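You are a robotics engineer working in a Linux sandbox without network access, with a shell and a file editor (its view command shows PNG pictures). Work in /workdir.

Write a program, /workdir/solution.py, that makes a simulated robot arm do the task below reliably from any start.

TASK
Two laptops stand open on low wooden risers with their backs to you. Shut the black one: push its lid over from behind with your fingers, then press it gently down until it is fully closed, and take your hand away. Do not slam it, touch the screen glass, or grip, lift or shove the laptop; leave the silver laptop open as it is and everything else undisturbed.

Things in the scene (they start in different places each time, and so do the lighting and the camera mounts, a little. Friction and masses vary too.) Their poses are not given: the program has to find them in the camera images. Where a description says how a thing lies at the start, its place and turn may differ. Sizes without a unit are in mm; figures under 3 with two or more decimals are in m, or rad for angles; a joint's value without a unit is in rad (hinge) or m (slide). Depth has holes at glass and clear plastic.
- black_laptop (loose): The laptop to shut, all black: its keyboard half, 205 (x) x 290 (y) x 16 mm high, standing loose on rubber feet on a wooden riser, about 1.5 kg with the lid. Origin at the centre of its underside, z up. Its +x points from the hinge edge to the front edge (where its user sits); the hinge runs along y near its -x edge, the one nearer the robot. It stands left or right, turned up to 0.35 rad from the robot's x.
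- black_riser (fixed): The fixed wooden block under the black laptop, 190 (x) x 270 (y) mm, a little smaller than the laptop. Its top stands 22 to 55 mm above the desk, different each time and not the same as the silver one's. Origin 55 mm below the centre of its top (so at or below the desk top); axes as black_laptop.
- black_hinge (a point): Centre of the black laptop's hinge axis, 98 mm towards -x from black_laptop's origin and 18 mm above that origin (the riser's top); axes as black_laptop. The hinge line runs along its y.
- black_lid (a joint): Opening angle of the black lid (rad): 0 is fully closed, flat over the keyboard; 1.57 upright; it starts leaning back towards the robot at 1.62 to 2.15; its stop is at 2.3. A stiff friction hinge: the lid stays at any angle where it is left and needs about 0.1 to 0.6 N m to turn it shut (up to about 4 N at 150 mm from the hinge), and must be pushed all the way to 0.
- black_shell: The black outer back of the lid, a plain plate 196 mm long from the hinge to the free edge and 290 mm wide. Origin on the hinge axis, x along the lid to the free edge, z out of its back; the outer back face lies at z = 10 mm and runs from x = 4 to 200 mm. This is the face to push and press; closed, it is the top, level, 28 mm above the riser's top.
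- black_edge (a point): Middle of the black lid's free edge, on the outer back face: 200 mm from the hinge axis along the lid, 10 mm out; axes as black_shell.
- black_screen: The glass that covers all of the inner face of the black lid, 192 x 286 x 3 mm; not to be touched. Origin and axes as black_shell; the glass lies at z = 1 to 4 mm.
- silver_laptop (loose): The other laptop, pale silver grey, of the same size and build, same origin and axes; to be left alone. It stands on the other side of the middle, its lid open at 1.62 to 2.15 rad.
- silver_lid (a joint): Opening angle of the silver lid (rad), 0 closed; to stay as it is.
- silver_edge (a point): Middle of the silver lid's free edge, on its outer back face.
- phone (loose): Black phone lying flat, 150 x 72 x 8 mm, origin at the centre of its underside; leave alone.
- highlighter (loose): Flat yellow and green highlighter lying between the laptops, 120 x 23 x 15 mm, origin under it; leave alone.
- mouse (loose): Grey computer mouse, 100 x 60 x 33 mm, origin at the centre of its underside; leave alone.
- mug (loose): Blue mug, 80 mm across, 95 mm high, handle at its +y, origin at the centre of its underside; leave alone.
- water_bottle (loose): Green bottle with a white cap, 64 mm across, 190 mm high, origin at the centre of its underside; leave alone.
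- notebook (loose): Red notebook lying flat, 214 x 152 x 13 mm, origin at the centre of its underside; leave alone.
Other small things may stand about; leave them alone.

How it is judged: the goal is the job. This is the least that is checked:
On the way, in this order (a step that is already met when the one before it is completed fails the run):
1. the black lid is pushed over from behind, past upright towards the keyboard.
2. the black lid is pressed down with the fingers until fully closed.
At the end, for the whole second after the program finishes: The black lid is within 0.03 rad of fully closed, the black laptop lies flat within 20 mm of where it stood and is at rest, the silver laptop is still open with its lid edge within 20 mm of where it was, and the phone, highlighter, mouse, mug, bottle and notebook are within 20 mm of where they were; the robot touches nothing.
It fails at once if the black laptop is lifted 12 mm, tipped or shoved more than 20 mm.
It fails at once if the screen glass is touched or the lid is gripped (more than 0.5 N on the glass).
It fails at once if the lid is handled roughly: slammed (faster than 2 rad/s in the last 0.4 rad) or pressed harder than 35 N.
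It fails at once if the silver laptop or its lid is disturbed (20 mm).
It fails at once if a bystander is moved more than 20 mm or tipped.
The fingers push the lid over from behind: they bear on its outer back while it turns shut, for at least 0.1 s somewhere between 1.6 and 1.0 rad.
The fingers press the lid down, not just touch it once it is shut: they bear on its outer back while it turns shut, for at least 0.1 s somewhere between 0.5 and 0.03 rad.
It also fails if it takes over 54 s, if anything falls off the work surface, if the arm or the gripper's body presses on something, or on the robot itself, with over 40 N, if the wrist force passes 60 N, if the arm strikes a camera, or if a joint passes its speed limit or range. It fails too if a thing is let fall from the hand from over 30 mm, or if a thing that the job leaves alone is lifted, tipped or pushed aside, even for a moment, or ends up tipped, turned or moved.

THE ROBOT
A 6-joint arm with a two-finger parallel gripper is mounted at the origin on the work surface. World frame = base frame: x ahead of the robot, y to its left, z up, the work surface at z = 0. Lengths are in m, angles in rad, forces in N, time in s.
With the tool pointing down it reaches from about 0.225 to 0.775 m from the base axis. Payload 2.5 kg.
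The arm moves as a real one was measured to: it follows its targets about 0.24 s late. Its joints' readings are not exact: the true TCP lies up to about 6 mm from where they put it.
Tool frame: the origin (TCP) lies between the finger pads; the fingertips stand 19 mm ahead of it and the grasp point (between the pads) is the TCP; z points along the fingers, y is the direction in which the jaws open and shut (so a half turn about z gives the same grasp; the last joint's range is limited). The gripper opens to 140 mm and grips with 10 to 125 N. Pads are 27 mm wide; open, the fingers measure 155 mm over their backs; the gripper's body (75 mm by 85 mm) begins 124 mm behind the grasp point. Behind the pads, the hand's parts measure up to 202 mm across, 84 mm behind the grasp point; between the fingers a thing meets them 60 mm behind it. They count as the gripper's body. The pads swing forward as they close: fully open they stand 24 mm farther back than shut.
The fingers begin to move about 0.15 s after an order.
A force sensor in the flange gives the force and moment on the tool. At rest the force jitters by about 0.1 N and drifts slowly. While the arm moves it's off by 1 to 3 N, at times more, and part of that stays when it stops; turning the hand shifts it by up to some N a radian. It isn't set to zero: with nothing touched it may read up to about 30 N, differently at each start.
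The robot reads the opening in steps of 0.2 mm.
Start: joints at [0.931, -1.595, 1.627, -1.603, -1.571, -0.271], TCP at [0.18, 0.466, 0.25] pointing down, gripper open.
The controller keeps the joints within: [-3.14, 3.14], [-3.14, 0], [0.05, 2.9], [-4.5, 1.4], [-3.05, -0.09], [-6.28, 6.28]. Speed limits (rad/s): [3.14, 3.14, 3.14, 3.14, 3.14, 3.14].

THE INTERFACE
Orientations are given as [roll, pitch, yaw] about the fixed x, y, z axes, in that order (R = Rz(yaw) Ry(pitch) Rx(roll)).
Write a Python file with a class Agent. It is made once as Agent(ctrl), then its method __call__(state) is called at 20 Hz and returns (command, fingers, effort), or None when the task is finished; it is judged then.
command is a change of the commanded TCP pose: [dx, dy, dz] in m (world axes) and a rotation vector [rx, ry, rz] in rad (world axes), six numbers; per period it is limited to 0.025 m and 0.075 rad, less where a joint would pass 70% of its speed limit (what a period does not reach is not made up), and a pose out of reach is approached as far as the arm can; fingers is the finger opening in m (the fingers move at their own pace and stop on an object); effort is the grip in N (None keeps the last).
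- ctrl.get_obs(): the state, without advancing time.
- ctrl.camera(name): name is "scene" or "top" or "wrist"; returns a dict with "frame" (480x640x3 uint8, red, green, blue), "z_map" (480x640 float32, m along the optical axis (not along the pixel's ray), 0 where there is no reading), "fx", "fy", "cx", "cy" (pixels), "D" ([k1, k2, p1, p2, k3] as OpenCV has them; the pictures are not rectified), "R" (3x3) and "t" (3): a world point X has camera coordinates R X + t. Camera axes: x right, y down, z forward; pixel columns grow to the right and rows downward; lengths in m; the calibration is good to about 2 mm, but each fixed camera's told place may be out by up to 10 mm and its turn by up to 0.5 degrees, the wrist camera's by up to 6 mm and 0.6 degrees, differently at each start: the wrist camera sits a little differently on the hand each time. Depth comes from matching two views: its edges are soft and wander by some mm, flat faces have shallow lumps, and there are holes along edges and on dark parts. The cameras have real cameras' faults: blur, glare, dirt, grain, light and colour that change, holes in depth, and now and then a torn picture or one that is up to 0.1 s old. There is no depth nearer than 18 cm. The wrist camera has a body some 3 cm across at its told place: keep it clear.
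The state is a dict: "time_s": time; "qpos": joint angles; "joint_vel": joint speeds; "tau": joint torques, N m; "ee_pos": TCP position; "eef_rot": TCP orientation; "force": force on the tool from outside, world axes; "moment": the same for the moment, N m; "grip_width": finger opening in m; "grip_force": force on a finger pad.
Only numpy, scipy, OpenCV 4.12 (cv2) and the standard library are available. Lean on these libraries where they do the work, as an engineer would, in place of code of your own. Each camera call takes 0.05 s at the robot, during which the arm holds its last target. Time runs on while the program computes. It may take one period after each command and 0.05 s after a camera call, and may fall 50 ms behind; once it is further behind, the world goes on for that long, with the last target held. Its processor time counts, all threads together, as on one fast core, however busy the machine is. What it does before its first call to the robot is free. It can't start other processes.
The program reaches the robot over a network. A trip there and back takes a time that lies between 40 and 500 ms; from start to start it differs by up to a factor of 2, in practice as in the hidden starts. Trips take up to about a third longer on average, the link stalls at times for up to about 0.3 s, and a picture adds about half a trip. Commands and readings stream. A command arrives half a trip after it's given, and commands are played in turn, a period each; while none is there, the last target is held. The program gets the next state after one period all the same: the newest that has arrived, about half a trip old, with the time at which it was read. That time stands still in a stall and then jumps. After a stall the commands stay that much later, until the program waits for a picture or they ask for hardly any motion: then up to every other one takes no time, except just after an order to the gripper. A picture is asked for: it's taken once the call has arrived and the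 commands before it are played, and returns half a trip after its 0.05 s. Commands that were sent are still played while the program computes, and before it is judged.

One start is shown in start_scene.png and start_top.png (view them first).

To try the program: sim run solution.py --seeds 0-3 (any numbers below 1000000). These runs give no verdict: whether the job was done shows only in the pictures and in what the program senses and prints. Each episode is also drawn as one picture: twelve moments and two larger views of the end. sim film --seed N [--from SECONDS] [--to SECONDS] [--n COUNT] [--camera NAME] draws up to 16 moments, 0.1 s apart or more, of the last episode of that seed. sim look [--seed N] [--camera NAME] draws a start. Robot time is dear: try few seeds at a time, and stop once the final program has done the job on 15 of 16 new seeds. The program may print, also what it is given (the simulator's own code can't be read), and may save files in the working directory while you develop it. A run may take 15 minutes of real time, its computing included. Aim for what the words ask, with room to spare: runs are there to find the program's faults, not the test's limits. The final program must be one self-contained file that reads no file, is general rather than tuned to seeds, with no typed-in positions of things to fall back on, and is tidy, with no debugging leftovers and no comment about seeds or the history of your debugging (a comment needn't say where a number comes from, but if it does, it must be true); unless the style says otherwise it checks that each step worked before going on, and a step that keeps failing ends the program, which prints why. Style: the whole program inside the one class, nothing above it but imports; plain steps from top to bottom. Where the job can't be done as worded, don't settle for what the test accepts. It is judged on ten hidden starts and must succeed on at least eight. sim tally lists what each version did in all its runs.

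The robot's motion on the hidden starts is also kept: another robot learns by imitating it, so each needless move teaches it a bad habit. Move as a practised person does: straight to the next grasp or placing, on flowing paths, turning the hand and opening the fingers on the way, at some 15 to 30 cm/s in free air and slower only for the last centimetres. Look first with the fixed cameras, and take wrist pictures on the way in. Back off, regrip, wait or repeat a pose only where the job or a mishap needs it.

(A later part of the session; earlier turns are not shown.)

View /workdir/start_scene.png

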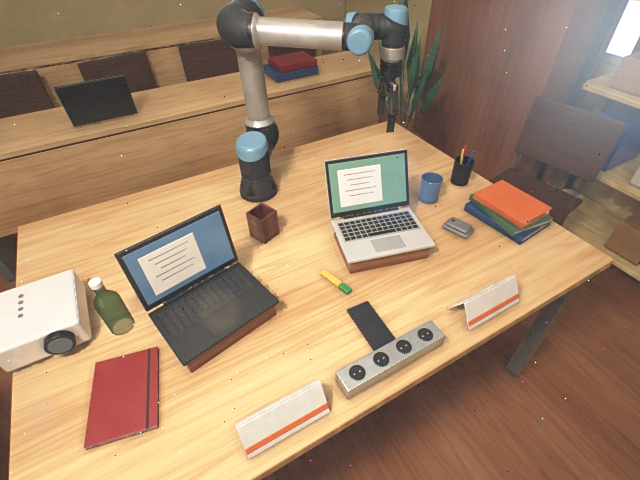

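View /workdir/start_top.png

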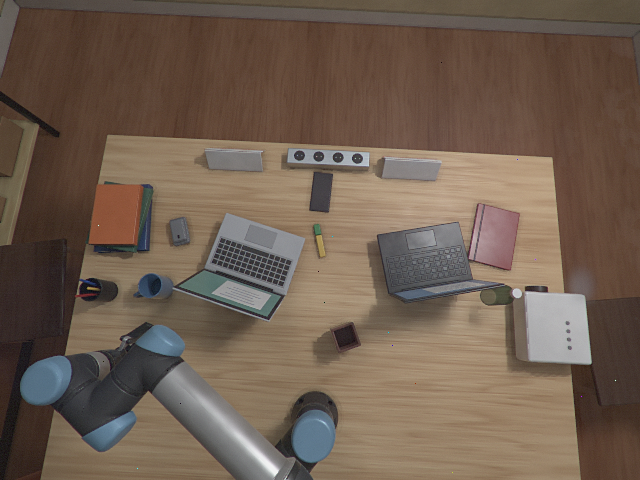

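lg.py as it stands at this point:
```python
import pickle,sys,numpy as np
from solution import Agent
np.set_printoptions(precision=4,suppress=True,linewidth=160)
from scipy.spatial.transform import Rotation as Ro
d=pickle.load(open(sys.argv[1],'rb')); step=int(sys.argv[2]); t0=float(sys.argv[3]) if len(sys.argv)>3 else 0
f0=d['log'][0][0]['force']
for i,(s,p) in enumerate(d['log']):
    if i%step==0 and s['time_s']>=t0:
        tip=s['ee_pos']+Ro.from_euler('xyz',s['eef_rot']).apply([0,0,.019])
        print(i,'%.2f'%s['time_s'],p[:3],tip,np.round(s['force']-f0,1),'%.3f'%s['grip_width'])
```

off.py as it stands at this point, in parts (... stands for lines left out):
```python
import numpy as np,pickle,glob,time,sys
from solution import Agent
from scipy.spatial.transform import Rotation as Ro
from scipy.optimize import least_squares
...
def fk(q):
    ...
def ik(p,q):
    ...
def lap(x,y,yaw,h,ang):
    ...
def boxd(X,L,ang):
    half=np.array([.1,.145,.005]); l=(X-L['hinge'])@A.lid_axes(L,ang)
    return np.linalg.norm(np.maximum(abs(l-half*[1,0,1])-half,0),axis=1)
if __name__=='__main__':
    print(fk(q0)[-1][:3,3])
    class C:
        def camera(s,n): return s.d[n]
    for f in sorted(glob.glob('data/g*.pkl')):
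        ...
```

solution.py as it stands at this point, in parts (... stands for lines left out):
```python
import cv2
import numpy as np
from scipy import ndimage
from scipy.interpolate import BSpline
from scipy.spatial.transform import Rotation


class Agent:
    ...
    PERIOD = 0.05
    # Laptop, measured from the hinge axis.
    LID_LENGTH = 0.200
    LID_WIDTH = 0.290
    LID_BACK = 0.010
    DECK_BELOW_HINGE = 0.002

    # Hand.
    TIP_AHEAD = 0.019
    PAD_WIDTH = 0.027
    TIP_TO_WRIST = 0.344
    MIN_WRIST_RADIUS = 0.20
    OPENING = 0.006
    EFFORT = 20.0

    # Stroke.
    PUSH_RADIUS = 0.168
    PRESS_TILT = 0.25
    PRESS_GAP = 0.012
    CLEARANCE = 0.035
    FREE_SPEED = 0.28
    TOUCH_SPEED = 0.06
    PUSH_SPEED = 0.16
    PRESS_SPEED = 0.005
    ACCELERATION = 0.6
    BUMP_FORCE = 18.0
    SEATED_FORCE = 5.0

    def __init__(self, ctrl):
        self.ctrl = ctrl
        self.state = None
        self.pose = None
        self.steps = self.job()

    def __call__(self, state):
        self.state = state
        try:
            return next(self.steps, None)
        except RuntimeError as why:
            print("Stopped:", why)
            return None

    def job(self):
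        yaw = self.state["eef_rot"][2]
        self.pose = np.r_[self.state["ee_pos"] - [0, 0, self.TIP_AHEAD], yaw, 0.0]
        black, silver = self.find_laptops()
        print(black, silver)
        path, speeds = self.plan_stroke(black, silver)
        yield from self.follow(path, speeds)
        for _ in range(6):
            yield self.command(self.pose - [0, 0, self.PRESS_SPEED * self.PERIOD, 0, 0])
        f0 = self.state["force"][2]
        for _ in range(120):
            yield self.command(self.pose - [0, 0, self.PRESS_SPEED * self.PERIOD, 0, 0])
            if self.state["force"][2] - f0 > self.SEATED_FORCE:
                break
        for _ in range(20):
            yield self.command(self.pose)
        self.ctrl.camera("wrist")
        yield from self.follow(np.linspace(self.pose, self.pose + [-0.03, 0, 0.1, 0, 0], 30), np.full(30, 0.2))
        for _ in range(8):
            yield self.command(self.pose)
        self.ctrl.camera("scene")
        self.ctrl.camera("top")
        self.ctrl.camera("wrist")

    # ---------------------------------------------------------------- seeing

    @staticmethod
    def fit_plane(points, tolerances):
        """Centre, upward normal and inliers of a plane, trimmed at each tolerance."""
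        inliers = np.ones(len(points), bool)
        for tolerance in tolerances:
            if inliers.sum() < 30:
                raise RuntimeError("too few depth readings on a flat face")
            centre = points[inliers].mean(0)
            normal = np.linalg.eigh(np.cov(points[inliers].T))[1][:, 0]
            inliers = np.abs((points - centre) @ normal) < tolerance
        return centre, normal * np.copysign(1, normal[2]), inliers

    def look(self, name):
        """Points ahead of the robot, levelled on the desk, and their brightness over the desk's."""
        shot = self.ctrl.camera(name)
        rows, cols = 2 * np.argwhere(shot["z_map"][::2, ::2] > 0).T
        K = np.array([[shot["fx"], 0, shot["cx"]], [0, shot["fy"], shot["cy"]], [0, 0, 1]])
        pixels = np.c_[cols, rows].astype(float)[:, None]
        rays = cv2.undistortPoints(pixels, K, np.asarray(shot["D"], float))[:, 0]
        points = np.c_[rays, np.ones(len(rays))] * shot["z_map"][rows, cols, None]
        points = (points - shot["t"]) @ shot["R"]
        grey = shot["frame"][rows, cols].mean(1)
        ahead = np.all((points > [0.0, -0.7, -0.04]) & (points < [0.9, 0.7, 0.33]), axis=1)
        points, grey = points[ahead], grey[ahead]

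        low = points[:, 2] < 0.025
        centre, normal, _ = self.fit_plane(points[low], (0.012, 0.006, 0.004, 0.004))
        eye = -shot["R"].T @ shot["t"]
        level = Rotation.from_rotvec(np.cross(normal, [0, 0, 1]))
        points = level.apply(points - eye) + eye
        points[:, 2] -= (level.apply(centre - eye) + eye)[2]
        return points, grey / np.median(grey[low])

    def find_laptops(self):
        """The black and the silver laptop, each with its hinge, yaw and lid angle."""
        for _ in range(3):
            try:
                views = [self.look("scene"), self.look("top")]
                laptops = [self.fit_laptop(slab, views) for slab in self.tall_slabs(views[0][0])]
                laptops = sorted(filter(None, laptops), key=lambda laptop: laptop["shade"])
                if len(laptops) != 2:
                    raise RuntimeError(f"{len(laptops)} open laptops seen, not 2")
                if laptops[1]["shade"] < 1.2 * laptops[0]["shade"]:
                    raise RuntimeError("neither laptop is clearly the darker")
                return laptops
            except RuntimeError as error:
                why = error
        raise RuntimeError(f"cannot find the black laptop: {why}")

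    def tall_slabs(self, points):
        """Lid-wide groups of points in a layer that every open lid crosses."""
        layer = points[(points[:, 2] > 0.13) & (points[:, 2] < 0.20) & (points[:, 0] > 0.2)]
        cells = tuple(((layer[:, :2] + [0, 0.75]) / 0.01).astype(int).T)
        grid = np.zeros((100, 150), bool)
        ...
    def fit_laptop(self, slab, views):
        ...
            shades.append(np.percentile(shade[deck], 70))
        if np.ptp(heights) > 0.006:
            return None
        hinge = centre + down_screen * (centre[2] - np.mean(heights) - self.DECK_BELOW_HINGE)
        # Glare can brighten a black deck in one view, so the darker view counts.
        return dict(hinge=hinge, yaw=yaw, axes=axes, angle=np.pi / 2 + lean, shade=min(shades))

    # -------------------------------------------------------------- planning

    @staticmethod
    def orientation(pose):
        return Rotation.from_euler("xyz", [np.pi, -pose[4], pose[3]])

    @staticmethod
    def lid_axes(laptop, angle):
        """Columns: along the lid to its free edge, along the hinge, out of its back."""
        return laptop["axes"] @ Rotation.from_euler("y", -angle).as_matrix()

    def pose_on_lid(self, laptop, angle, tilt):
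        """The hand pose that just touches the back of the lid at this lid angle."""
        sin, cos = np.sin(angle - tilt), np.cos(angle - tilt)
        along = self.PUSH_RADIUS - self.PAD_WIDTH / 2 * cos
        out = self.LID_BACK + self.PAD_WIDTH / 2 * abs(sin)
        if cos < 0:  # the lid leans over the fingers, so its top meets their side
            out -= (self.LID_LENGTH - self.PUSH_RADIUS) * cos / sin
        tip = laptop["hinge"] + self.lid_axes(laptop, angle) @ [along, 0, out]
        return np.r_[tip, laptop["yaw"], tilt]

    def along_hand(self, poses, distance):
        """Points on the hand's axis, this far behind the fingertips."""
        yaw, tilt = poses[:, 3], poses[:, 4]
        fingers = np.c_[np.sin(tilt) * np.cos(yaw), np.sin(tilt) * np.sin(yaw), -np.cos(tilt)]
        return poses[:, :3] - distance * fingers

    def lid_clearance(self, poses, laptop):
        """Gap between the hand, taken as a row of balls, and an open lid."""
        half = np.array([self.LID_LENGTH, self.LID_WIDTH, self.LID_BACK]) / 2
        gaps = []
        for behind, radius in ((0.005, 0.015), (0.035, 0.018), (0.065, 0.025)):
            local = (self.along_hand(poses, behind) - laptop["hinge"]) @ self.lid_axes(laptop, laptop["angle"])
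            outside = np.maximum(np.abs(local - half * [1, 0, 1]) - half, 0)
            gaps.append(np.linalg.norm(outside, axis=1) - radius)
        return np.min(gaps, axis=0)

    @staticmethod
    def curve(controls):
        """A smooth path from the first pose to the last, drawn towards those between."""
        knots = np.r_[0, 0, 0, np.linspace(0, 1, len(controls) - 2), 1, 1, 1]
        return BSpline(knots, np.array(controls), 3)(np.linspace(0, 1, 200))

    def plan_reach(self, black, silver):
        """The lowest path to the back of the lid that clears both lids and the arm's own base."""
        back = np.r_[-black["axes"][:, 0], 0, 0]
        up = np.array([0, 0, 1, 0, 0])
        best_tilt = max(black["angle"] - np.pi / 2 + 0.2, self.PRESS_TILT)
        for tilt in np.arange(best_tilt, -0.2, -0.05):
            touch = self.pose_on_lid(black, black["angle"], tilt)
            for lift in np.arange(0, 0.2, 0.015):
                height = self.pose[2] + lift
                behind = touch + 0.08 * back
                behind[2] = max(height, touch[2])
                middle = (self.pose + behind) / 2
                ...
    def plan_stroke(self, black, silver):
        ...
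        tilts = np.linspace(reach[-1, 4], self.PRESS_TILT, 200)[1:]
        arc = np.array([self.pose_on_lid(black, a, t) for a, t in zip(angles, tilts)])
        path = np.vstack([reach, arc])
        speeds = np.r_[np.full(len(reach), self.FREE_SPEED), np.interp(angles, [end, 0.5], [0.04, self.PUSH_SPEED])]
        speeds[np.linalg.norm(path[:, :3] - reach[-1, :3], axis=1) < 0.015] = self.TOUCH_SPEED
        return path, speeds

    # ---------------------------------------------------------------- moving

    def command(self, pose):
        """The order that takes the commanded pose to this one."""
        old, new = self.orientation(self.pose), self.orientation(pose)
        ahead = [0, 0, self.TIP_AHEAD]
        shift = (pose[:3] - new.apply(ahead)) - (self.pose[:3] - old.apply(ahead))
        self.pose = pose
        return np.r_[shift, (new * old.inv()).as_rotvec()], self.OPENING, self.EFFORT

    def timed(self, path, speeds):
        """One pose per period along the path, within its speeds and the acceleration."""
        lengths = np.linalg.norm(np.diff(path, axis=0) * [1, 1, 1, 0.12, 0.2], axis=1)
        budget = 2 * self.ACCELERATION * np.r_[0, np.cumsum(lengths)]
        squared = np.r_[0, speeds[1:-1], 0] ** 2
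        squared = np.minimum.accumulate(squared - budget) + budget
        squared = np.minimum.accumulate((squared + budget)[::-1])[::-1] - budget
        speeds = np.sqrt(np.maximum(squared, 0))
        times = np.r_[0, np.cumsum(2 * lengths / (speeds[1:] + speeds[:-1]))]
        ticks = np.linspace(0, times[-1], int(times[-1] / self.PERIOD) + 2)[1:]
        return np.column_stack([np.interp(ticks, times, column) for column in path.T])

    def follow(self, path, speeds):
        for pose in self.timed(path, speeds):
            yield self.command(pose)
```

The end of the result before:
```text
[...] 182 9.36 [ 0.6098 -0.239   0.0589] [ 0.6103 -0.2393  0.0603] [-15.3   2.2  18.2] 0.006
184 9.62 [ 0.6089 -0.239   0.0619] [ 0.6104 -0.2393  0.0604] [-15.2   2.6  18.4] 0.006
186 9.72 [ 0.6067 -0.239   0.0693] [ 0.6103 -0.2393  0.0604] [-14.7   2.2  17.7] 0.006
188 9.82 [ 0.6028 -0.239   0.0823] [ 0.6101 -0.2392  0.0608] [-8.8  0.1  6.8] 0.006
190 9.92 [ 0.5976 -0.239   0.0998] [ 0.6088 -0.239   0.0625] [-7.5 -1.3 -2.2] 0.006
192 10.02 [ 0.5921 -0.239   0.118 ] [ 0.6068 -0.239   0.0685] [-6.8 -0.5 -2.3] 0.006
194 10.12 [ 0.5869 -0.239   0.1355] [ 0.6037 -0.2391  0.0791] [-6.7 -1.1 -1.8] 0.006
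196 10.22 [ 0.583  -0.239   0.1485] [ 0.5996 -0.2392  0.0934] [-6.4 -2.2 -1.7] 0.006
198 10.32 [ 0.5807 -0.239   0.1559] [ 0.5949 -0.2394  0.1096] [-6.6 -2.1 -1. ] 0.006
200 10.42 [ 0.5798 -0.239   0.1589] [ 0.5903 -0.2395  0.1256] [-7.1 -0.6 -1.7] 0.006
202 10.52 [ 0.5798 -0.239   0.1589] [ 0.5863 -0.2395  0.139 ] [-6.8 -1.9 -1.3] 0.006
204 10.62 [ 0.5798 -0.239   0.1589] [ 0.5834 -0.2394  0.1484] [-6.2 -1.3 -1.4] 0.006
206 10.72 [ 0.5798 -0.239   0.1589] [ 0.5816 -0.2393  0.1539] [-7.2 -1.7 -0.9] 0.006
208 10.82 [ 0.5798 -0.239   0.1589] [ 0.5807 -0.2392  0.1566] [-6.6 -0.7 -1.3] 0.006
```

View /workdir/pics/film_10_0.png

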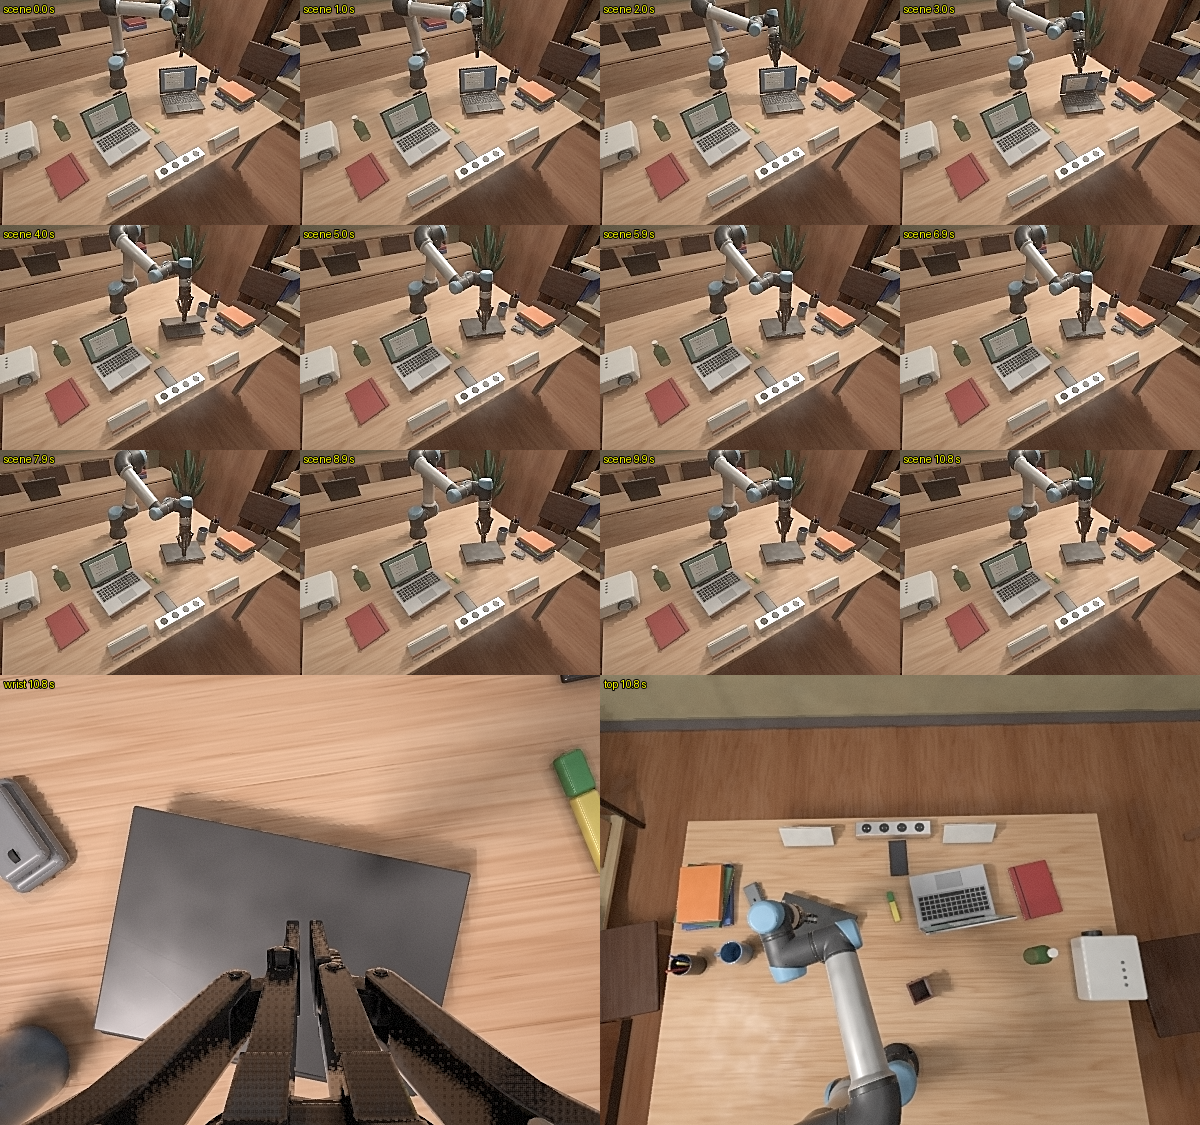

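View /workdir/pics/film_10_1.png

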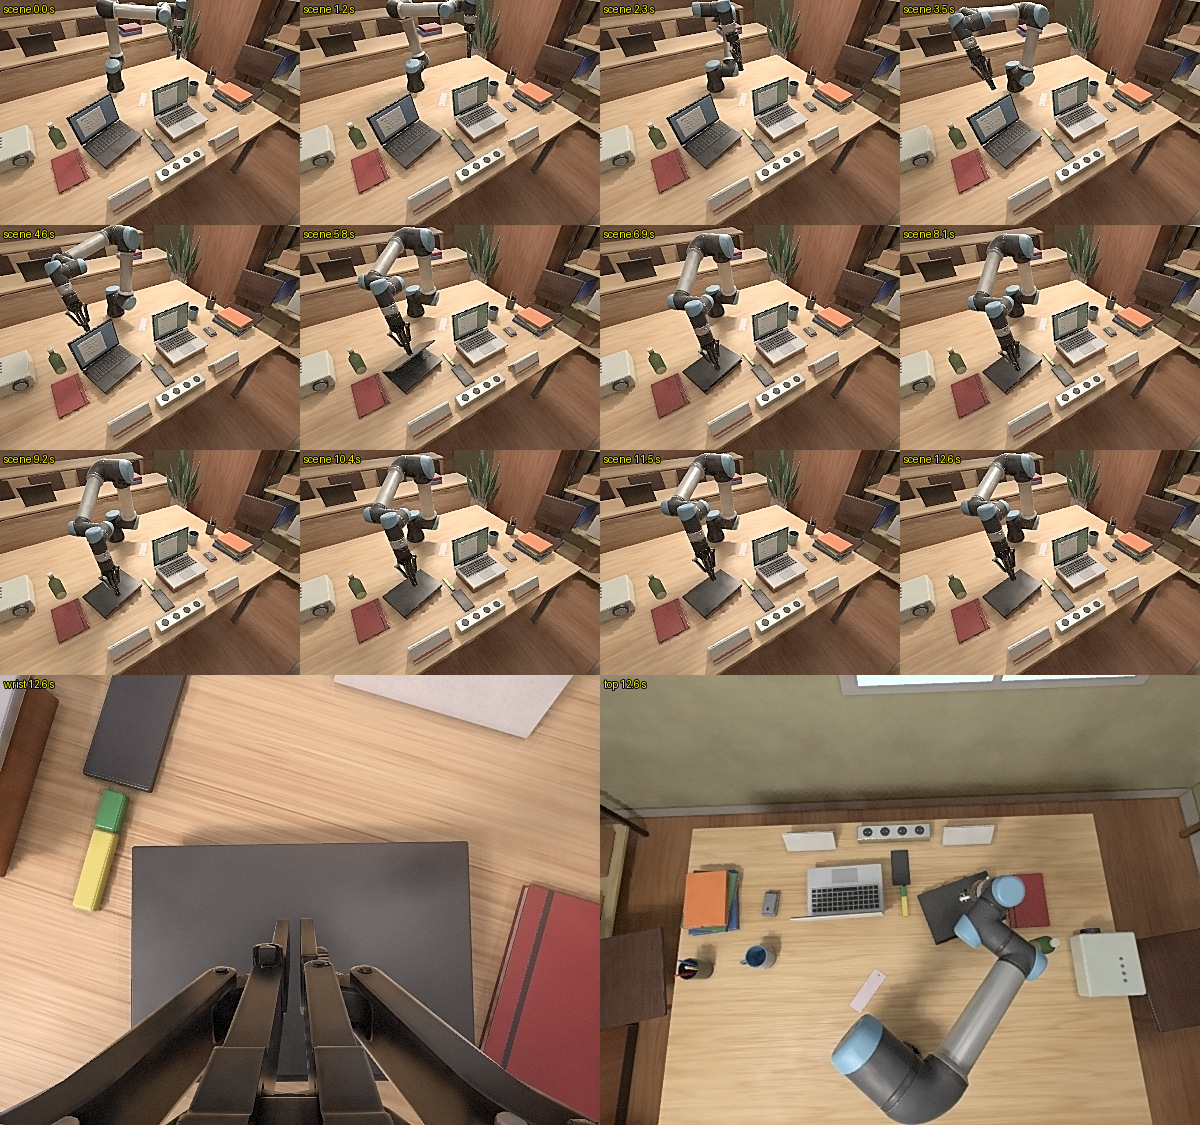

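```bash
cd /workdir; python3 - <<'E'
import pickle
d=pickle.load(open('data/r1799214040_3388.pkl','rb')); print(d['log'][-1][0]['eef_rot'],d['log'][-1][1])
s=open('solution.py').read()
a=s.index('    # Hand.'); b=s.index('    # ---------------------------------------------------------------- seeing')
s=s[:a]+'''    # Hand.
    TIP_AHEAD = 0.019
    PAD_WIDTH = 0.027
    TIP_TO_WRIST = 0.344
    MIN_WRIST_RADIUS = 0.205
    OPENING = 0.006
    EFFORT = 20.0

    # Reach and push.
    CLEARANCE = 0.035
    PUSH_RADIUS = 0.168
    FREE_SPEED = 0.28
    TOUCH_SPEED = 0.06
    PUSH_SPEED = 0.16
    ACCELERATION = 0.6
    TURN_LENGTH = 0.22  # metres of travel that one radian of hand turn counts as
    BUMP_FORCE = 15.0

    # Press.
    PRESS_TILT = 0.25
    PRESS_GAP = 0.012  # the closed lid is felt for within this much of where it should be
    PRESS_SPEED = 0.008
    PRESS_LEAD = 0.0018  # the target runs at most this far below the hand, which bounds the force
    SEATED_FORCE = 6.0
    CLOSED_ANGLE = 0.025

    def __init__(self, ctrl):
        self.ctrl = ctrl
        self.state = None
        self.pose = None
        self.forces = deque(maxlen=20)
        self.steps = self.job()

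    def __call__(self, state):
        self.state = state
        self.forces.append(state["force"])
        try:
            return next(self.steps, None)
        except RuntimeError as why:
            print("Stopped:", why)
            return None

    def job(self):
        self.pose = np.r_[self.fingertips(), self.state["eef_rot"][2], 0.0]

        # 1. Find both laptops with the fixed cameras.
        black, silver = self.find_laptops()

        # 2. Reach behind the black lid and push it over until it is nearly shut.
        yield from self.follow(*self.plan_stroke(black, silver))
        if not self.lid_is_between(black, -self.CLOSED_ANGLE, 0.4):
            yield from self.lift_hand(black)
            raise RuntimeError("the lid did not come down with the fingers")

        # 3. Press it closed, take the hand away, and see that it stayed closed.
        above_lid = self.pose
        for attempt in range(3):
            if attempt:
                yield from self.follow(np.linspace(self.pose, above_lid, 100), np.full(100, self.PUSH_SPEED))
            seated = yield from self.press(black)
            yield from self.lift_hand(black)
            if seated and self.lid_is_between(black, -self.CLOSED_ANGLE, self.CLOSED_ANGLE):
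                print("The black laptop is shut.")
                return
        raise RuntimeError("the lid was not both felt and seen to be closed after three presses")

'''+s[b:]
s=s.replace('import cv2\n','from collections import deque\n\nimport cv2\n',1)
s=s.replace('''    # -------------------------------------------------------------- planning
''','''    def lid_angle(self, laptop):
        """The angle of a lowered lid, from the strips of its back on both sides of the hand."""
        points, _ = self.look("scene")
        x, y, z = ((points - laptop["hinge"]) @ laptop["axes"]).T
        radius = np.hypot(x, z)
        strips = (radius > 0.10) & (radius < 0.185) & (np.abs(y) > 0.07) & (np.abs(y) < 0.135) & (z > -0.01)
        if strips.sum() < 20:
            return np.nan
        return np.median(np.arctan2(z, x)[strips] - self.LID_BACK / radius[strips])

    def lid_is_between(self, laptop, low, high):
        """Whether the lid is seen within these angles, allowing for a faulty picture."""
        return any(low < self.lid_angle(laptop) < high for _ in range(3))

    # -------------------------------------------------------------- planning
''')
a=s.index('    @staticmethod\n    def curve'); b=s.index('    # ---------------------------------------------------------------- moving')
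s=s[:a]+'''    @staticmethod
    def swing(start, touch, behind, height):
        """A smooth path round the robot's base, at about this height, ending on the lid from behind."""
        high = np.r_[behind[:2], max(height, behind[2]), behind[3:]]
        poses = np.array([start, high, behind, touch])
        poses[:, :2] = np.c_[np.hypot(poses[:, 0], poses[:, 1]), np.arctan2(poses[:, 1], poses[:, 0])]
        start, high, behind, touch = poses
        early, late = 0.85 * start + 0.15 * high, 0.4 * start + 0.6 * high
        early[2] = late[2] = height
        early[4], late[4] = 0.0, 0.3 * high[4]
        knots = np.r_[0, 0, 0, np.linspace(0, 1, 4), 1, 1, 1]
        controls = [start, early, late, 0.9 * high + 0.1 * late, behind, touch]
        path = BSpline(knots, np.array(controls), 3)(np.linspace(0, 1, 200))
        path[:, :2] = path[:, :1] * np.c_[np.cos(path[:, 1]), np.sin(path[:, 1])]
        return path

    def plan_reach(self, black, silver):
        """The lowest path to the back of the lid that clears both lids and the arm's own base."""
        best_tilt = max(black["angle"] - np.pi / 2 + 0.2, self.PRESS_TILT)
        for tilt in np.arange(best_tilt, -0.2, -0.05):
            touch = self.pose_on_lid(black, black["angle"], tilt)
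            behind = touch + np.r_[black["axes"] @ [-0.08, 0, 0.005], 0, 0]
            for lift in np.arange(0, 0.2, 0.015):
                path = self.swing(self.pose, touch, behind, self.pose[2] + lift)
                wrist = self.along_hand(path, self.TIP_TO_WRIST)
                if np.hypot(wrist[:, 0], wrist[:, 1]).min() < self.MIN_WRIST_RADIUS:
                    break
                to_go = np.linalg.norm(path[:, :3] - touch[:3], axis=1)
                landing = np.minimum(0.6 * to_go - 0.015, self.CLEARANCE)
                if (np.all(self.lid_clearance(path, silver) > self.CLEARANCE)
                        and np.all(self.lid_clearance(path, black) > landing)):
                    return path
        raise RuntimeError("no clear way to the back of the black lid")

    def plan_stroke(self, black, silver):
        """Path and speeds for the reach and, without a stop, the arc about the hinge."""
        reach = self.plan_reach(black, silver)
        last_angle = self.PRESS_GAP / self.PUSH_RADIUS
        angles = np.linspace(black["angle"], last_angle, 200)[1:]
        tilts = np.linspace(reach[-1, 4], self.PRESS_TILT, 200)[1:]
        arc = np.array([self.pose_on_lid(black, angle, tilt) for angle, tilt in zip(angles, tilts)])
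        path = np.vstack([reach, arc])
        speeds = np.r_[np.full(len(reach), self.FREE_SPEED),
                       np.interp(angles, [last_angle, 0.5], [0.05, self.PUSH_SPEED])]
        speeds[np.linalg.norm(path[:, :3] - reach[-1, :3], axis=1) < 0.015] = self.TOUCH_SPEED
        return path, speeds

'''+s[b:]
s=s.replace('[1, 1, 1, 0.12, 0.2], axis=1)','[1, 1, 1, self.TURN_LENGTH, self.TURN_LENGTH], axis=1)')
s=s.replace('''    def command(self, pose):''','''    def fingertips(self):
        """Where the robot last reported the middle of the fingertips."""
        return self.state["ee_pos"] + Rotation.from_euler("xyz", self.state["eef_rot"]).apply([0, 0, self.TIP_AHEAD])

    def force_change(self):
        """The force against that of the last second, which takes out the sensor's offset and drift."""
        return self.forces[-1] - np.median(self.forces, axis=0)

    def command(self, pose):''')
a=s.index('    def follow')
s=s[:a]+'''    def follow(self, path, speeds):
        """Move along the path; on a bump, go a little way back along it and stop."""
        poses = self.timed(path, speeds)
        for index, pose in enumerate(poses):
            yield self.command(pose)
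            if np.linalg.norm(self.force_change()) > self.BUMP_FORCE:
                for earlier in poses[:index][::-1][:15]:
                    yield self.command(earlier)
                raise RuntimeError("the hand met something that does not give way")

    def press(self, laptop):
        """Lower the fingers until the lid is felt to seat; returns whether it was."""
        floor = self.pose_on_lid(laptop, 0.0, self.PRESS_TILT)[2] - self.PRESS_GAP
        deadline = self.state["time_s"] + 10.0
        while self.pose[2] > floor and self.state["time_s"] < deadline:
            if self.force_change()[2] > self.SEATED_FORCE:
                return True
            room = self.PRESS_LEAD - (self.fingertips()[2] - self.pose[2])
            step = np.clip(room, 0, self.PRESS_SPEED * self.PERIOD)
            yield self.command(self.pose - [0, 0, step, 0, 0])
        return False

    def lift_hand(self, laptop):
        """Take the hand up off the lid, and check that it came away."""
        start = self.pose
        path = np.linspace(start, start + np.r_[laptop["axes"] @ [-0.02, 0, 0.10], 0, 0], 100)
        for pose in self.timed(path, np.full(len(path), self.FREE_SPEED)):
            yield self.command(pose)
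        deadline = self.state["time_s"] + 2.0
        while self.fingertips()[2] < start[2] + 0.04:
            if self.state["time_s"] > deadline:
                raise RuntimeError("the hand did not come away from the lid")
            yield self.command(self.pose)
'''
open('solution.py','w').write(s)
E
cat >> off.py <<'E'
    import cv2
    im=np.full((900,1600,3),255,'uint8'); k=0
    for f in sorted(glob.glob('data/g*.pkl')):
        A.ctrl.d=pickle.load(open(f,'rb')); b,s=A.find_laptops(); A.pose=P0.copy(); T=A.timed(*A.plan_stroke(b,s))
        print('open lid reads',A.lid_angle(b),'acc',np.linalg.norm(np.diff(T[:,:3],2,axis=0),axis=1).max()*400,len(T)*.05)
        ox,oy=(k%4)*400,(k//4)*450; k+=1
        top=lambda p:(int(ox+200-p[1]*370),int(oy+300-p[0]*370)); side=lambda p:(int(ox+200-p[1]*370),int(oy+470-p[2]*450))
        for L,c in((b,(0,0,0)),(s,(160,160,160))):
            X=L['hinge']+np.array([[0,-.145,0],[.2,-.145,0],[.2,.145,0],[0,.145,0]])@A.lid_axes(L,L['angle']).T
            for pr in(top,side): cv2.polylines(im,[np.array([pr(x) for x in X])],True,c)
        for p in T:
            cv2.circle(im,top(p),1,(0,0,255),-1); cv2.circle(im,side(p),1,(255,0,0),-1)
        cv2.circle(im,top([0,0]),5,(0,128,0))
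    cv2.imwrite('pics/paths.png',im)
    for f in sorted(glob.glob('data/r*.pkl')):
        sh=pickle.load(open(f,'rb'))['shots']; A.ctrl.d={n:r for n,_,r in sh[:2]}; b,s=A.find_laptops()
        A.ctrl.d={n:r for n,_,r in sh}; print('closed reads',A.lid_angle(b))
E
OMP_NUM_THREADS=1 python3 off.py | tail -32
```

View /workdir/pics/paths.png

```text
[-3.12300652 -0.17655378 -0.12377544] [ 0.50700786  0.28404142  0.1550158  -0.337443    0.25      ]
[0.181 0.466 0.25 ]
[(array([ 0.521, -0.28 ,  0.067]), 0.059, 1.965, 0.4), (array([0.436, 0.249, 0.056]), -0.241, 1.99, 1.23)]
[(array([0.392, 0.335, 0.042]), -0.337, 1.913, 0.71), (array([ 0.499, -0.239,  0.06 ]), 0.16, 1.772, 1.13)]
[(array([ 0.464, -0.287,  0.045]), 0.318, 1.843, 0.47), (array([0.534, 0.182, 0.067]), 0.03, 1.73, 1.01)]
[(array([0.509, 0.18 , 0.067]), -0.287, 1.988, 0.49), (array([ 0.481, -0.2  ,  0.047]), -0.315, 1.839, 1.06)]
[(array([0.505, 0.382, 0.073]), -0.296, 2.12, 0.35), (array([ 0.44 , -0.13 ,  0.067]), -0.116, 1.712, 0.98)]
[(array([0.476, 0.237, 0.052]), -0.081, 1.75, 0.33), (array([ 0.529, -0.324,  0.062]), 0.174, 2.061, 1.07)]
[(array([ 0.441, -0.245,  0.057]), -0.143, 1.883, 0.4), (array([0.502, 0.29 , 0.054]), -0.316, 1.987, 1.21)]
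[(array([0.494, 0.214, 0.058]), 0.003, 1.965, 0.41), (array([ 0.507, -0.223,  0.06 ]), -0.31, 1.984, 1.33)]
sg t dur qd q2min q3min q3max q4 q4 q5 q5 zmax tiltmargin links body
[[-1.     0.004  5.65   0.649 -2.436  1.306  1.66  -2.509 -1.603 -1.583 -1.515  0.231 -0.601  0.2    0.027]
 [-1.     0.005  6.05   0.687 -2.409  1.404  1.779 -2.363 -1.523 -1.571 -1.407  0.276 -0.151  0.25   0.074]
 [-1.     0.005  6.65   1.115 -2.143  1.551  2.192 -2.237 -1.426 -1.571 -1.197  0.306  0.199  0.338  0.089]
 [-1.     0.007  7.15   1.49  -1.726  1.602  2.37  -2.12  -1.254 -1.571 -0.839  0.336  0.199  0.394  0.119]
 [-1.     0.007  7.8    1.863 -1.594  1.628  2.477 -2.054 -0.927 -1.571 -0.797  0.351  0.199  0.439  0.146]]
[[ 1.     0.003  4.15   0.488 -2.431  1.351  1.625 -2.794 -1.603 -2.239 -1.57   0.231 -0.551  0.148  0.142]
 [ 1.     0.004  4.3    0.679 -2.401  1.484  1.828 -2.639 -1.603 -2.071 -1.569  0.231 -0.101  0.195  0.18 ]
 [ 1.     0.004  4.7    1.036 -1.976  1.626  2.118 -2.31  -1.603 -1.776 -1.565  0.231  0.199  0.283  0.317]
 [ 1.     0.006  5.275  1.312 -1.727  1.627  2.423 -2.205 -1.539 -1.571 -1.491  0.254  0.199  0.429  0.469]
 [ 1.     0.007  5.4    1.578 -1.593  1.628  2.552 -2.1   -1.269 -1.571 -1.393  0.306  0.2    0.494  0.563]]
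open lid reads 1.8428232469574894 acc 2.2934529232293785 6.800000000000001
open lid reads 1.8007899863711365 acc 1.8683293761062436 4.65
open lid reads 1.7257151256933745 acc 2.184507581535616 6.8500000000000005
open lid reads 1.8860558547520268 acc 1.6171445769268205 5.1000000000000005
open lid reads 1.9973266705636443 acc 1.4748621979311898 5.050000000000001
open lid reads 1.6314488519937385 acc 2.3142625458390333 4.55
open lid reads 1.772804815101876 acc 2.0613223414043715 6.45
open lid reads 1.8301663351887105 acc 2.145191267123002 4.9
closed reads -0.007692342555063427
closed reads 4.748412299894478e-05
```

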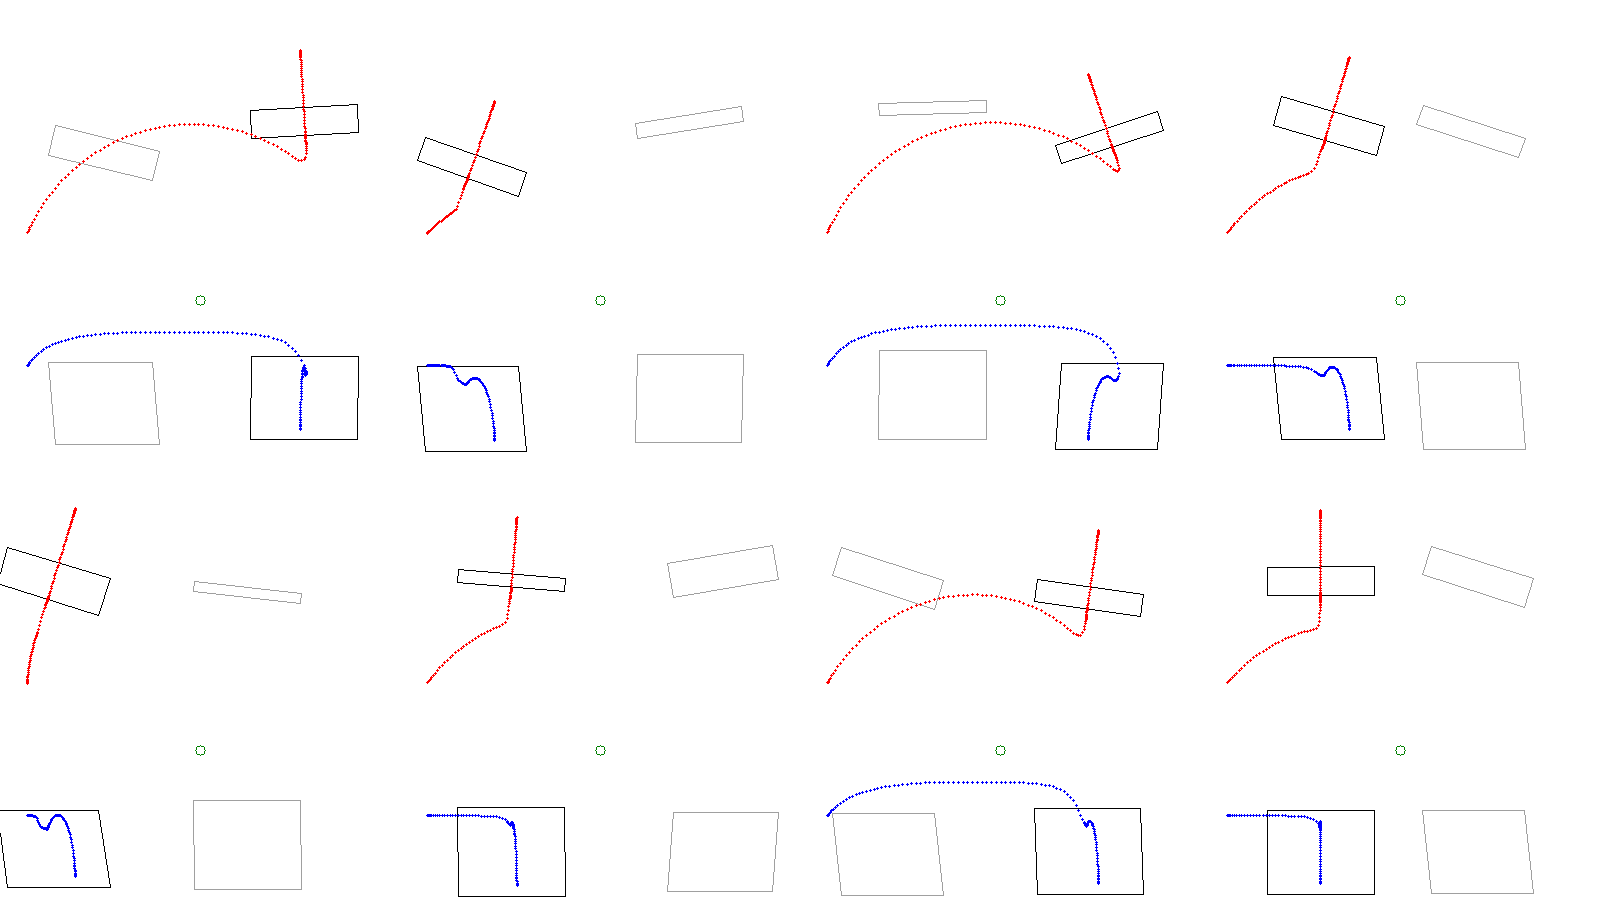

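```bash
cd /workdir; python3 - <<'E'
s=open('solution.py').read()
a=s.index('    @staticmethod\n    def swing'); b=s.index('    def plan_reach')
s=s[:a]+'''    def swing(self, touch, behind, height):
        """A smooth path past the robot's base, drawn to this height, that meets the lid from behind."""
        controls = np.linspace(self.pose, behind, 5)
        middle = controls[1:-1]
        middle[:, :2] *= np.maximum(self.SWING_RADIUS / np.hypot(middle[:, 0], middle[:, 1]), 1)[:, None]
        middle[:, 2] = np.maximum(middle[:, 2], height)
        middle[:, 4] = behind[4] * np.array([0.0, 0.15, 0.55])
        knots = np.r_[0, 0, 0, np.linspace(0, 1, 4), 1, 1, 1]
        return BSpline(knots, np.vstack([controls, touch]), 3)(np.linspace(0, 1, 200))

'''+s[b:]
s=s.replace('''            behind = touch + np.r_[black["axes"] @ [-0.08, 0, 0.005], 0, 0]
            for lift in np.arange(0, 0.2, 0.015):
                path = self.swing(self.pose, touch, behind, self.pose[2] + lift)
''','''            behind = touch + np.r_[black["axes"] @ [-0.09, 0, 0.005], 0, 0]
            for height in self.pose[2] + np.arange(-0.015, 0.16, 0.015):
                path = self.swing(touch, behind, height)
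''')
s=s.replace("    CLEARANCE = 0.035\n","    CLEARANCE = 0.035\n    SWING_RADIUS = 0.30\n")
open('solution.py','w').write(s)
E
OMP_NUM_THREADS=1 python3 off.py | tail -n +10
```

View /workdir/pics/paths.png

```text
sg t dur qd q2min q3min q3max q4 q4 q5 q5 zmax tiltmargin links body
[[-1.     0.003  5.3    0.763 -2.437  1.306  1.844 -2.412 -1.54  -1.571 -1.515  0.231 -0.551  0.2    0.04 ]
 [-1.     0.003  5.6    0.986 -2.425  1.42   2.037 -2.331 -1.512 -1.571 -1.421  0.231 -0.251  0.25   0.062]
 [-1.     0.004  6.1    1.249 -2.367  1.629  2.183 -2.232 -1.421 -1.571 -1.248  0.231  0.199  0.334  0.1  ]
 [-1.     0.005  6.4    1.52  -2.159  1.631  2.295 -2.12  -1.143 -1.571 -0.897  0.291  0.199  0.389  0.18 ]
 [-1.     0.009  6.85   1.704 -2.075  1.632  2.375 -2.054 -0.939 -1.571 -0.797  0.381  0.199  0.439  0.265]]
[[ 1.     0.003  4.1    0.495 -2.436  1.351  1.626 -2.794 -1.604 -2.237 -1.571  0.231 -0.501  0.148  0.142]
 [ 1.     0.003  4.275  0.61  -2.406  1.484  1.831 -2.639 -1.603 -2.043 -1.57   0.231 -0.076  0.195  0.181]
 [ 1.     0.003  4.6    0.984 -1.983  1.627  2.126 -2.31  -1.603 -1.763 -1.569  0.231  0.199  0.283  0.319]
 [ 1.     0.004  5.1    1.271 -1.728  1.629  2.425 -2.205 -1.596 -1.571 -1.485  0.236  0.199  0.428  0.47 ]
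 [ 1.     0.006  5.35   1.515 -1.593  1.63   2.543 -2.1   -1.396 -1.571 -1.401  0.261  0.2    0.494  0.561]]
open lid reads 1.8428232469574894 acc 0.8523538838354476 6.25
open lid reads 1.8007899863711365 acc 0.8207503361566204 4.6000000000000005
open lid reads 1.7257151256933745 acc 1.1607334979798112 6.1000000000000005
open lid reads 1.8860558547520268 acc 0.5986522143751243 5.050000000000001
open lid reads 1.9973266705636443 acc 0.6490659661306613 5.0
open lid reads 1.6314488519937385 acc 0.6613216886172139 4.5
open lid reads 1.772804815101876 acc 0.9074311444258845 5.9
open lid reads 1.8301663351887105 acc 0.6834963262926331 4.8500000000000005
closed reads -0.007692342555063427
closed reads 4.748412299894478e-05
```

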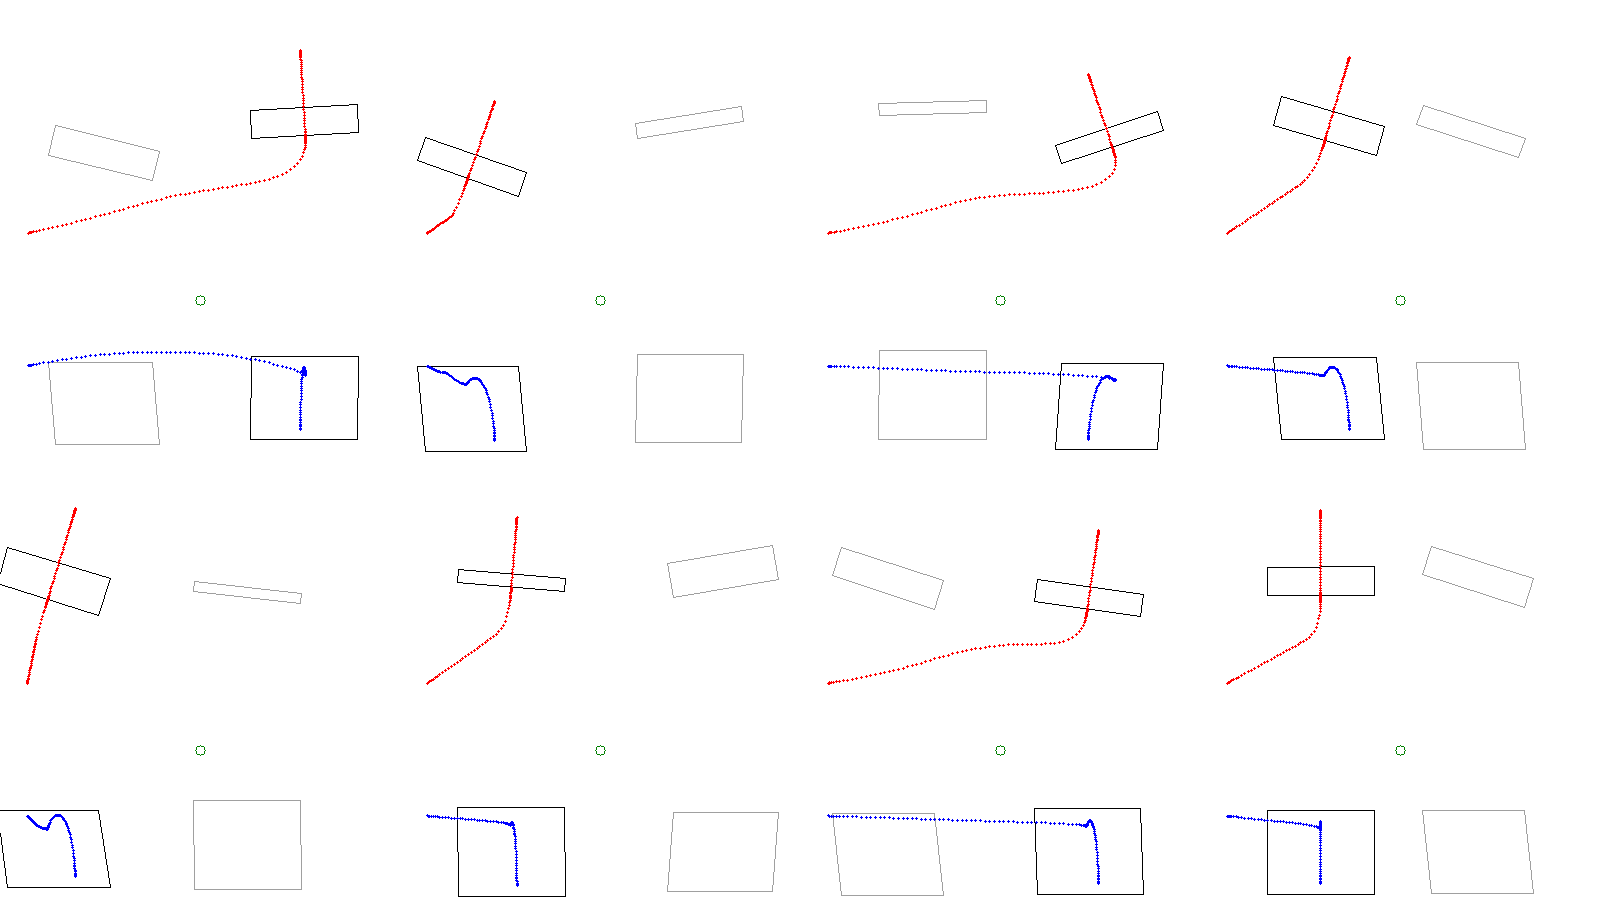

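```bash
cd /workdir; python3 lg.py data/r1799214041_3389.pkl 2 | head -16
python3 - <<'E'
s=open('solution.py').read()
a=s.index('    def lid_clearance'); b=s.index('    def swing')
s=s[:a]+'''    def lid_clearance(self, path, laptop):
        """Gap between an open lid and the hand, whose fingers shut over the first part of the path."""
        half = np.array([self.LID_LENGTH, self.LID_WIDTH, self.LID_BACK]) / 2
        axes = self.lid_axes(laptop, laptop["angle"])
        jaws = np.c_[-np.sin(path[:, 3]), np.cos(path[:, 3]), np.zeros(len(path))]
        travelled = np.linalg.norm((path - path[0]) * self.metric, axis=1)
        still_open = np.clip(1 - travelled / self.SHUTTING_TRAVEL, 0, 1)[:, None]
        gaps = []
        for behind, shut, wide, radius in self.FINGER_BALLS:
            for side in (-1, 1):
                centres = self.along_hand(path, behind) + side * (shut + (wide - shut) * still_open) * jaws
                local = (centres - laptop["hinge"]) @ axes - half * [1, 0, 1]
                gaps.append(np.linalg.norm(np.maximum(np.abs(local) - half, 0), axis=1) - radius)
        return np.min(gaps, axis=0)

'''+s[b:]
s=s.replace('''    EFFORT = 20.0
''','''    EFFORT = 20.0
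    SHUTTING_TRAVEL = 0.2
    # Balls that cover a finger: distance behind the tip, offset when shut, offset when open, radius.
    FINGER_BALLS = ((0.010, 0.0, 0.060, 0.015), (0.035, 0.002, 0.070, 0.016),
                    (0.070, 0.015, 0.075, 0.020), (0.110, 0.045, 0.080, 0.022))
''')
s=s.replace('''    TURN_LENGTH = 0.22  # metres of travel that one radian of hand turn counts as
''','''    METRIC = np.array([1, 1, 1, 0.22, 0.22])  # metres of travel that each part of a pose counts as
''').replace('[1, 1, 1, self.TURN_LENGTH, self.TURN_LENGTH]','self.METRIC').replace('self.metric','self.METRIC')
s=s.replace('''                landing = np.minimum(0.6 * to_go - 0.015, self.CLEARANCE)
                if (np.all(self.lid_clearance(path, silver) > self.CLEARANCE)
                        and np.all(self.lid_clearance(path, black) > landing)):
''','''                to_silver, to_black = self.lid_clearance(path, silver), self.lid_clearance(path, black)
                margin = min(self.CLEARANCE, 0.7 * to_silver[0], 0.7 * to_black[0])
                if np.all(to_silver > margin) and np.all(to_black > np.minimum(margin, 0.6 * to_go - 0.015)):
''')
open('solution.py','w').write(s)
E
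sed -i 's/range(150)/range(500)/' off.py; OMP_NUM_THREADS=1 python3 off.py | tail -n +10
```

```text
0 0.00 [0.1808 0.4653 0.2324] [0.1802 0.4664 0.2312] [0. 0. 0.] 0.140
2 0.36 [0.1823 0.4618 0.2358] [0.1802 0.4664 0.2312] [0.4 0.1 0.1] 0.140
4 0.46 [0.1862 0.4532 0.2429] [0.1803 0.4662 0.2314] [-0.5  0.1 -0.2] 0.140
6 0.56 [0.1923 0.4392 0.2518] [0.1808 0.465  0.2325] [ 0.2  0.8 -0.1] 0.122
8 0.66 [0.201  0.4193 0.2612] [0.1823 0.4618 0.2354] [ 0.7  1.7 -1.3] 0.097
10 0.76 [0.2113 0.3952 0.2695] [0.1854 0.455  0.2407] [-0.6  2.1 -2.3] 0.072
12 0.86 [0.2216 0.3704 0.2756] [0.1907 0.4436 0.248 ] [-1.7  1.6 -1.2] 0.047
14 0.96 [0.2317 0.3452 0.2802] [0.1984 0.4272 0.2565] [ 0.3  0.7 -1.4] 0.022
16 1.06 [0.2416 0.3197 0.2836] [0.2076 0.4067 0.2646] [-1.5 -0.   0.2] 0.006
18 1.16 [0.2512 0.2939 0.2862] [0.2176 0.3837 0.2716] [-1.6 -0.4 -0.9] 0.006
20 1.26 [0.2605 0.2681 0.288 ] [0.2277 0.3595 0.2771] [-0.6  1.  -0.5] 0.006
22 1.36 [0.2694 0.242  0.2893] [0.2376 0.3344 0.2815] [-1.   0.3  0.3] 0.006
24 1.46 [0.2778 0.2158 0.2902] [0.2474 0.3089 0.2847] [-1.2  1.1 -1.3] 0.006
26 1.56 [0.2859 0.1894 0.2907] [0.2568 0.2831 0.2871] [-1.8 -0.2 -0. ] 0.006
28 1.66 [0.2934 0.1629 0.291 ] [0.2659 0.2571 0.2888] [-1.9  0.5 -1.9] 0.006
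30 1.76 [0.3003 0.1363 0.2912] [0.2745 0.231  0.2899] [-3.  -1.2 -0.6] 0.006
sg t dur qd q2min q3min q3max q4 q4 q5 q5 zmax tiltmargin links body
[[-1.     0.004  5.3    0.763 -2.446  1.306  1.85  -2.429 -1.577 -1.571 -1.52   0.231 -0.551  0.2    0.023]
 [-1.     0.004  5.55   1.008 -2.425  1.456  2.001 -2.314 -1.512 -1.571 -1.399  0.231 -0.151  0.251  0.059]
 [-1.     0.004  6.05   1.254 -2.331  1.629  2.136 -2.22  -1.402 -1.571 -1.218  0.234  0.199  0.336  0.096]
 [-1.     0.009  6.55   1.564 -2.183  1.631  2.288 -2.104 -1.159 -1.571 -0.895  0.291  0.199  0.389  0.174]
 [-1.     0.013  6.95   1.7   -2.07   1.632  2.395 -2.029 -0.957 -1.571 -0.797  0.366  0.2    0.439  0.261]]
[[ 1.     0.004  3.95   0.466 -2.441  1.255  1.625 -2.846 -1.604 -2.33  -1.571  0.231 -0.501  0.143  0.142]
 [ 1.     0.004  4.3    0.618 -2.397  1.371  1.821 -2.63  -1.603 -2.181 -1.57   0.231  0.099  0.2    0.185]
 [ 1.     0.004  4.7    0.979 -1.955  1.627  2.115 -2.305 -1.603 -1.773 -1.569  0.231  0.199  0.283  0.309]
 [ 1.     0.005  5.1    1.295 -1.648  1.629  2.412 -2.194 -1.602 -1.571 -1.487  0.236  0.199  0.431  0.48 ]
 [ 1.     0.008  5.35   1.526 -1.593  1.63   2.543 -2.057 -1.404 -1.571 -1.207  0.246  0.2    0.597  0.622]]
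open lid reads 1.8428232469574894 acc 0.8417399945884351 6.25
open lid reads 1.8007899863711365 acc 0.8207503361566204 4.6000000000000005
open lid reads 1.7257151256933745 acc 1.1607334979798112 6.1000000000000005
open lid reads 1.8860558547520268 acc 0.5986522143751243 5.050000000000001
open lid reads 1.9973266705636443 acc 0.6490659661306613 5.0
open lid reads 1.6314488519937385 acc 0.6613216886172139 4.5
open lid reads 1.772804815101876 acc 0.9074311444258845 5.9
open lid reads 1.8301663351887105 acc 0.6834963262926331 4.8500000000000005
closed reads -0.007692342555063427
closed reads 4.748412299894478e-05
Exception ignored on flushing sys.stdout:
BrokenPipeError: [Errno 32] Broken pipe
```

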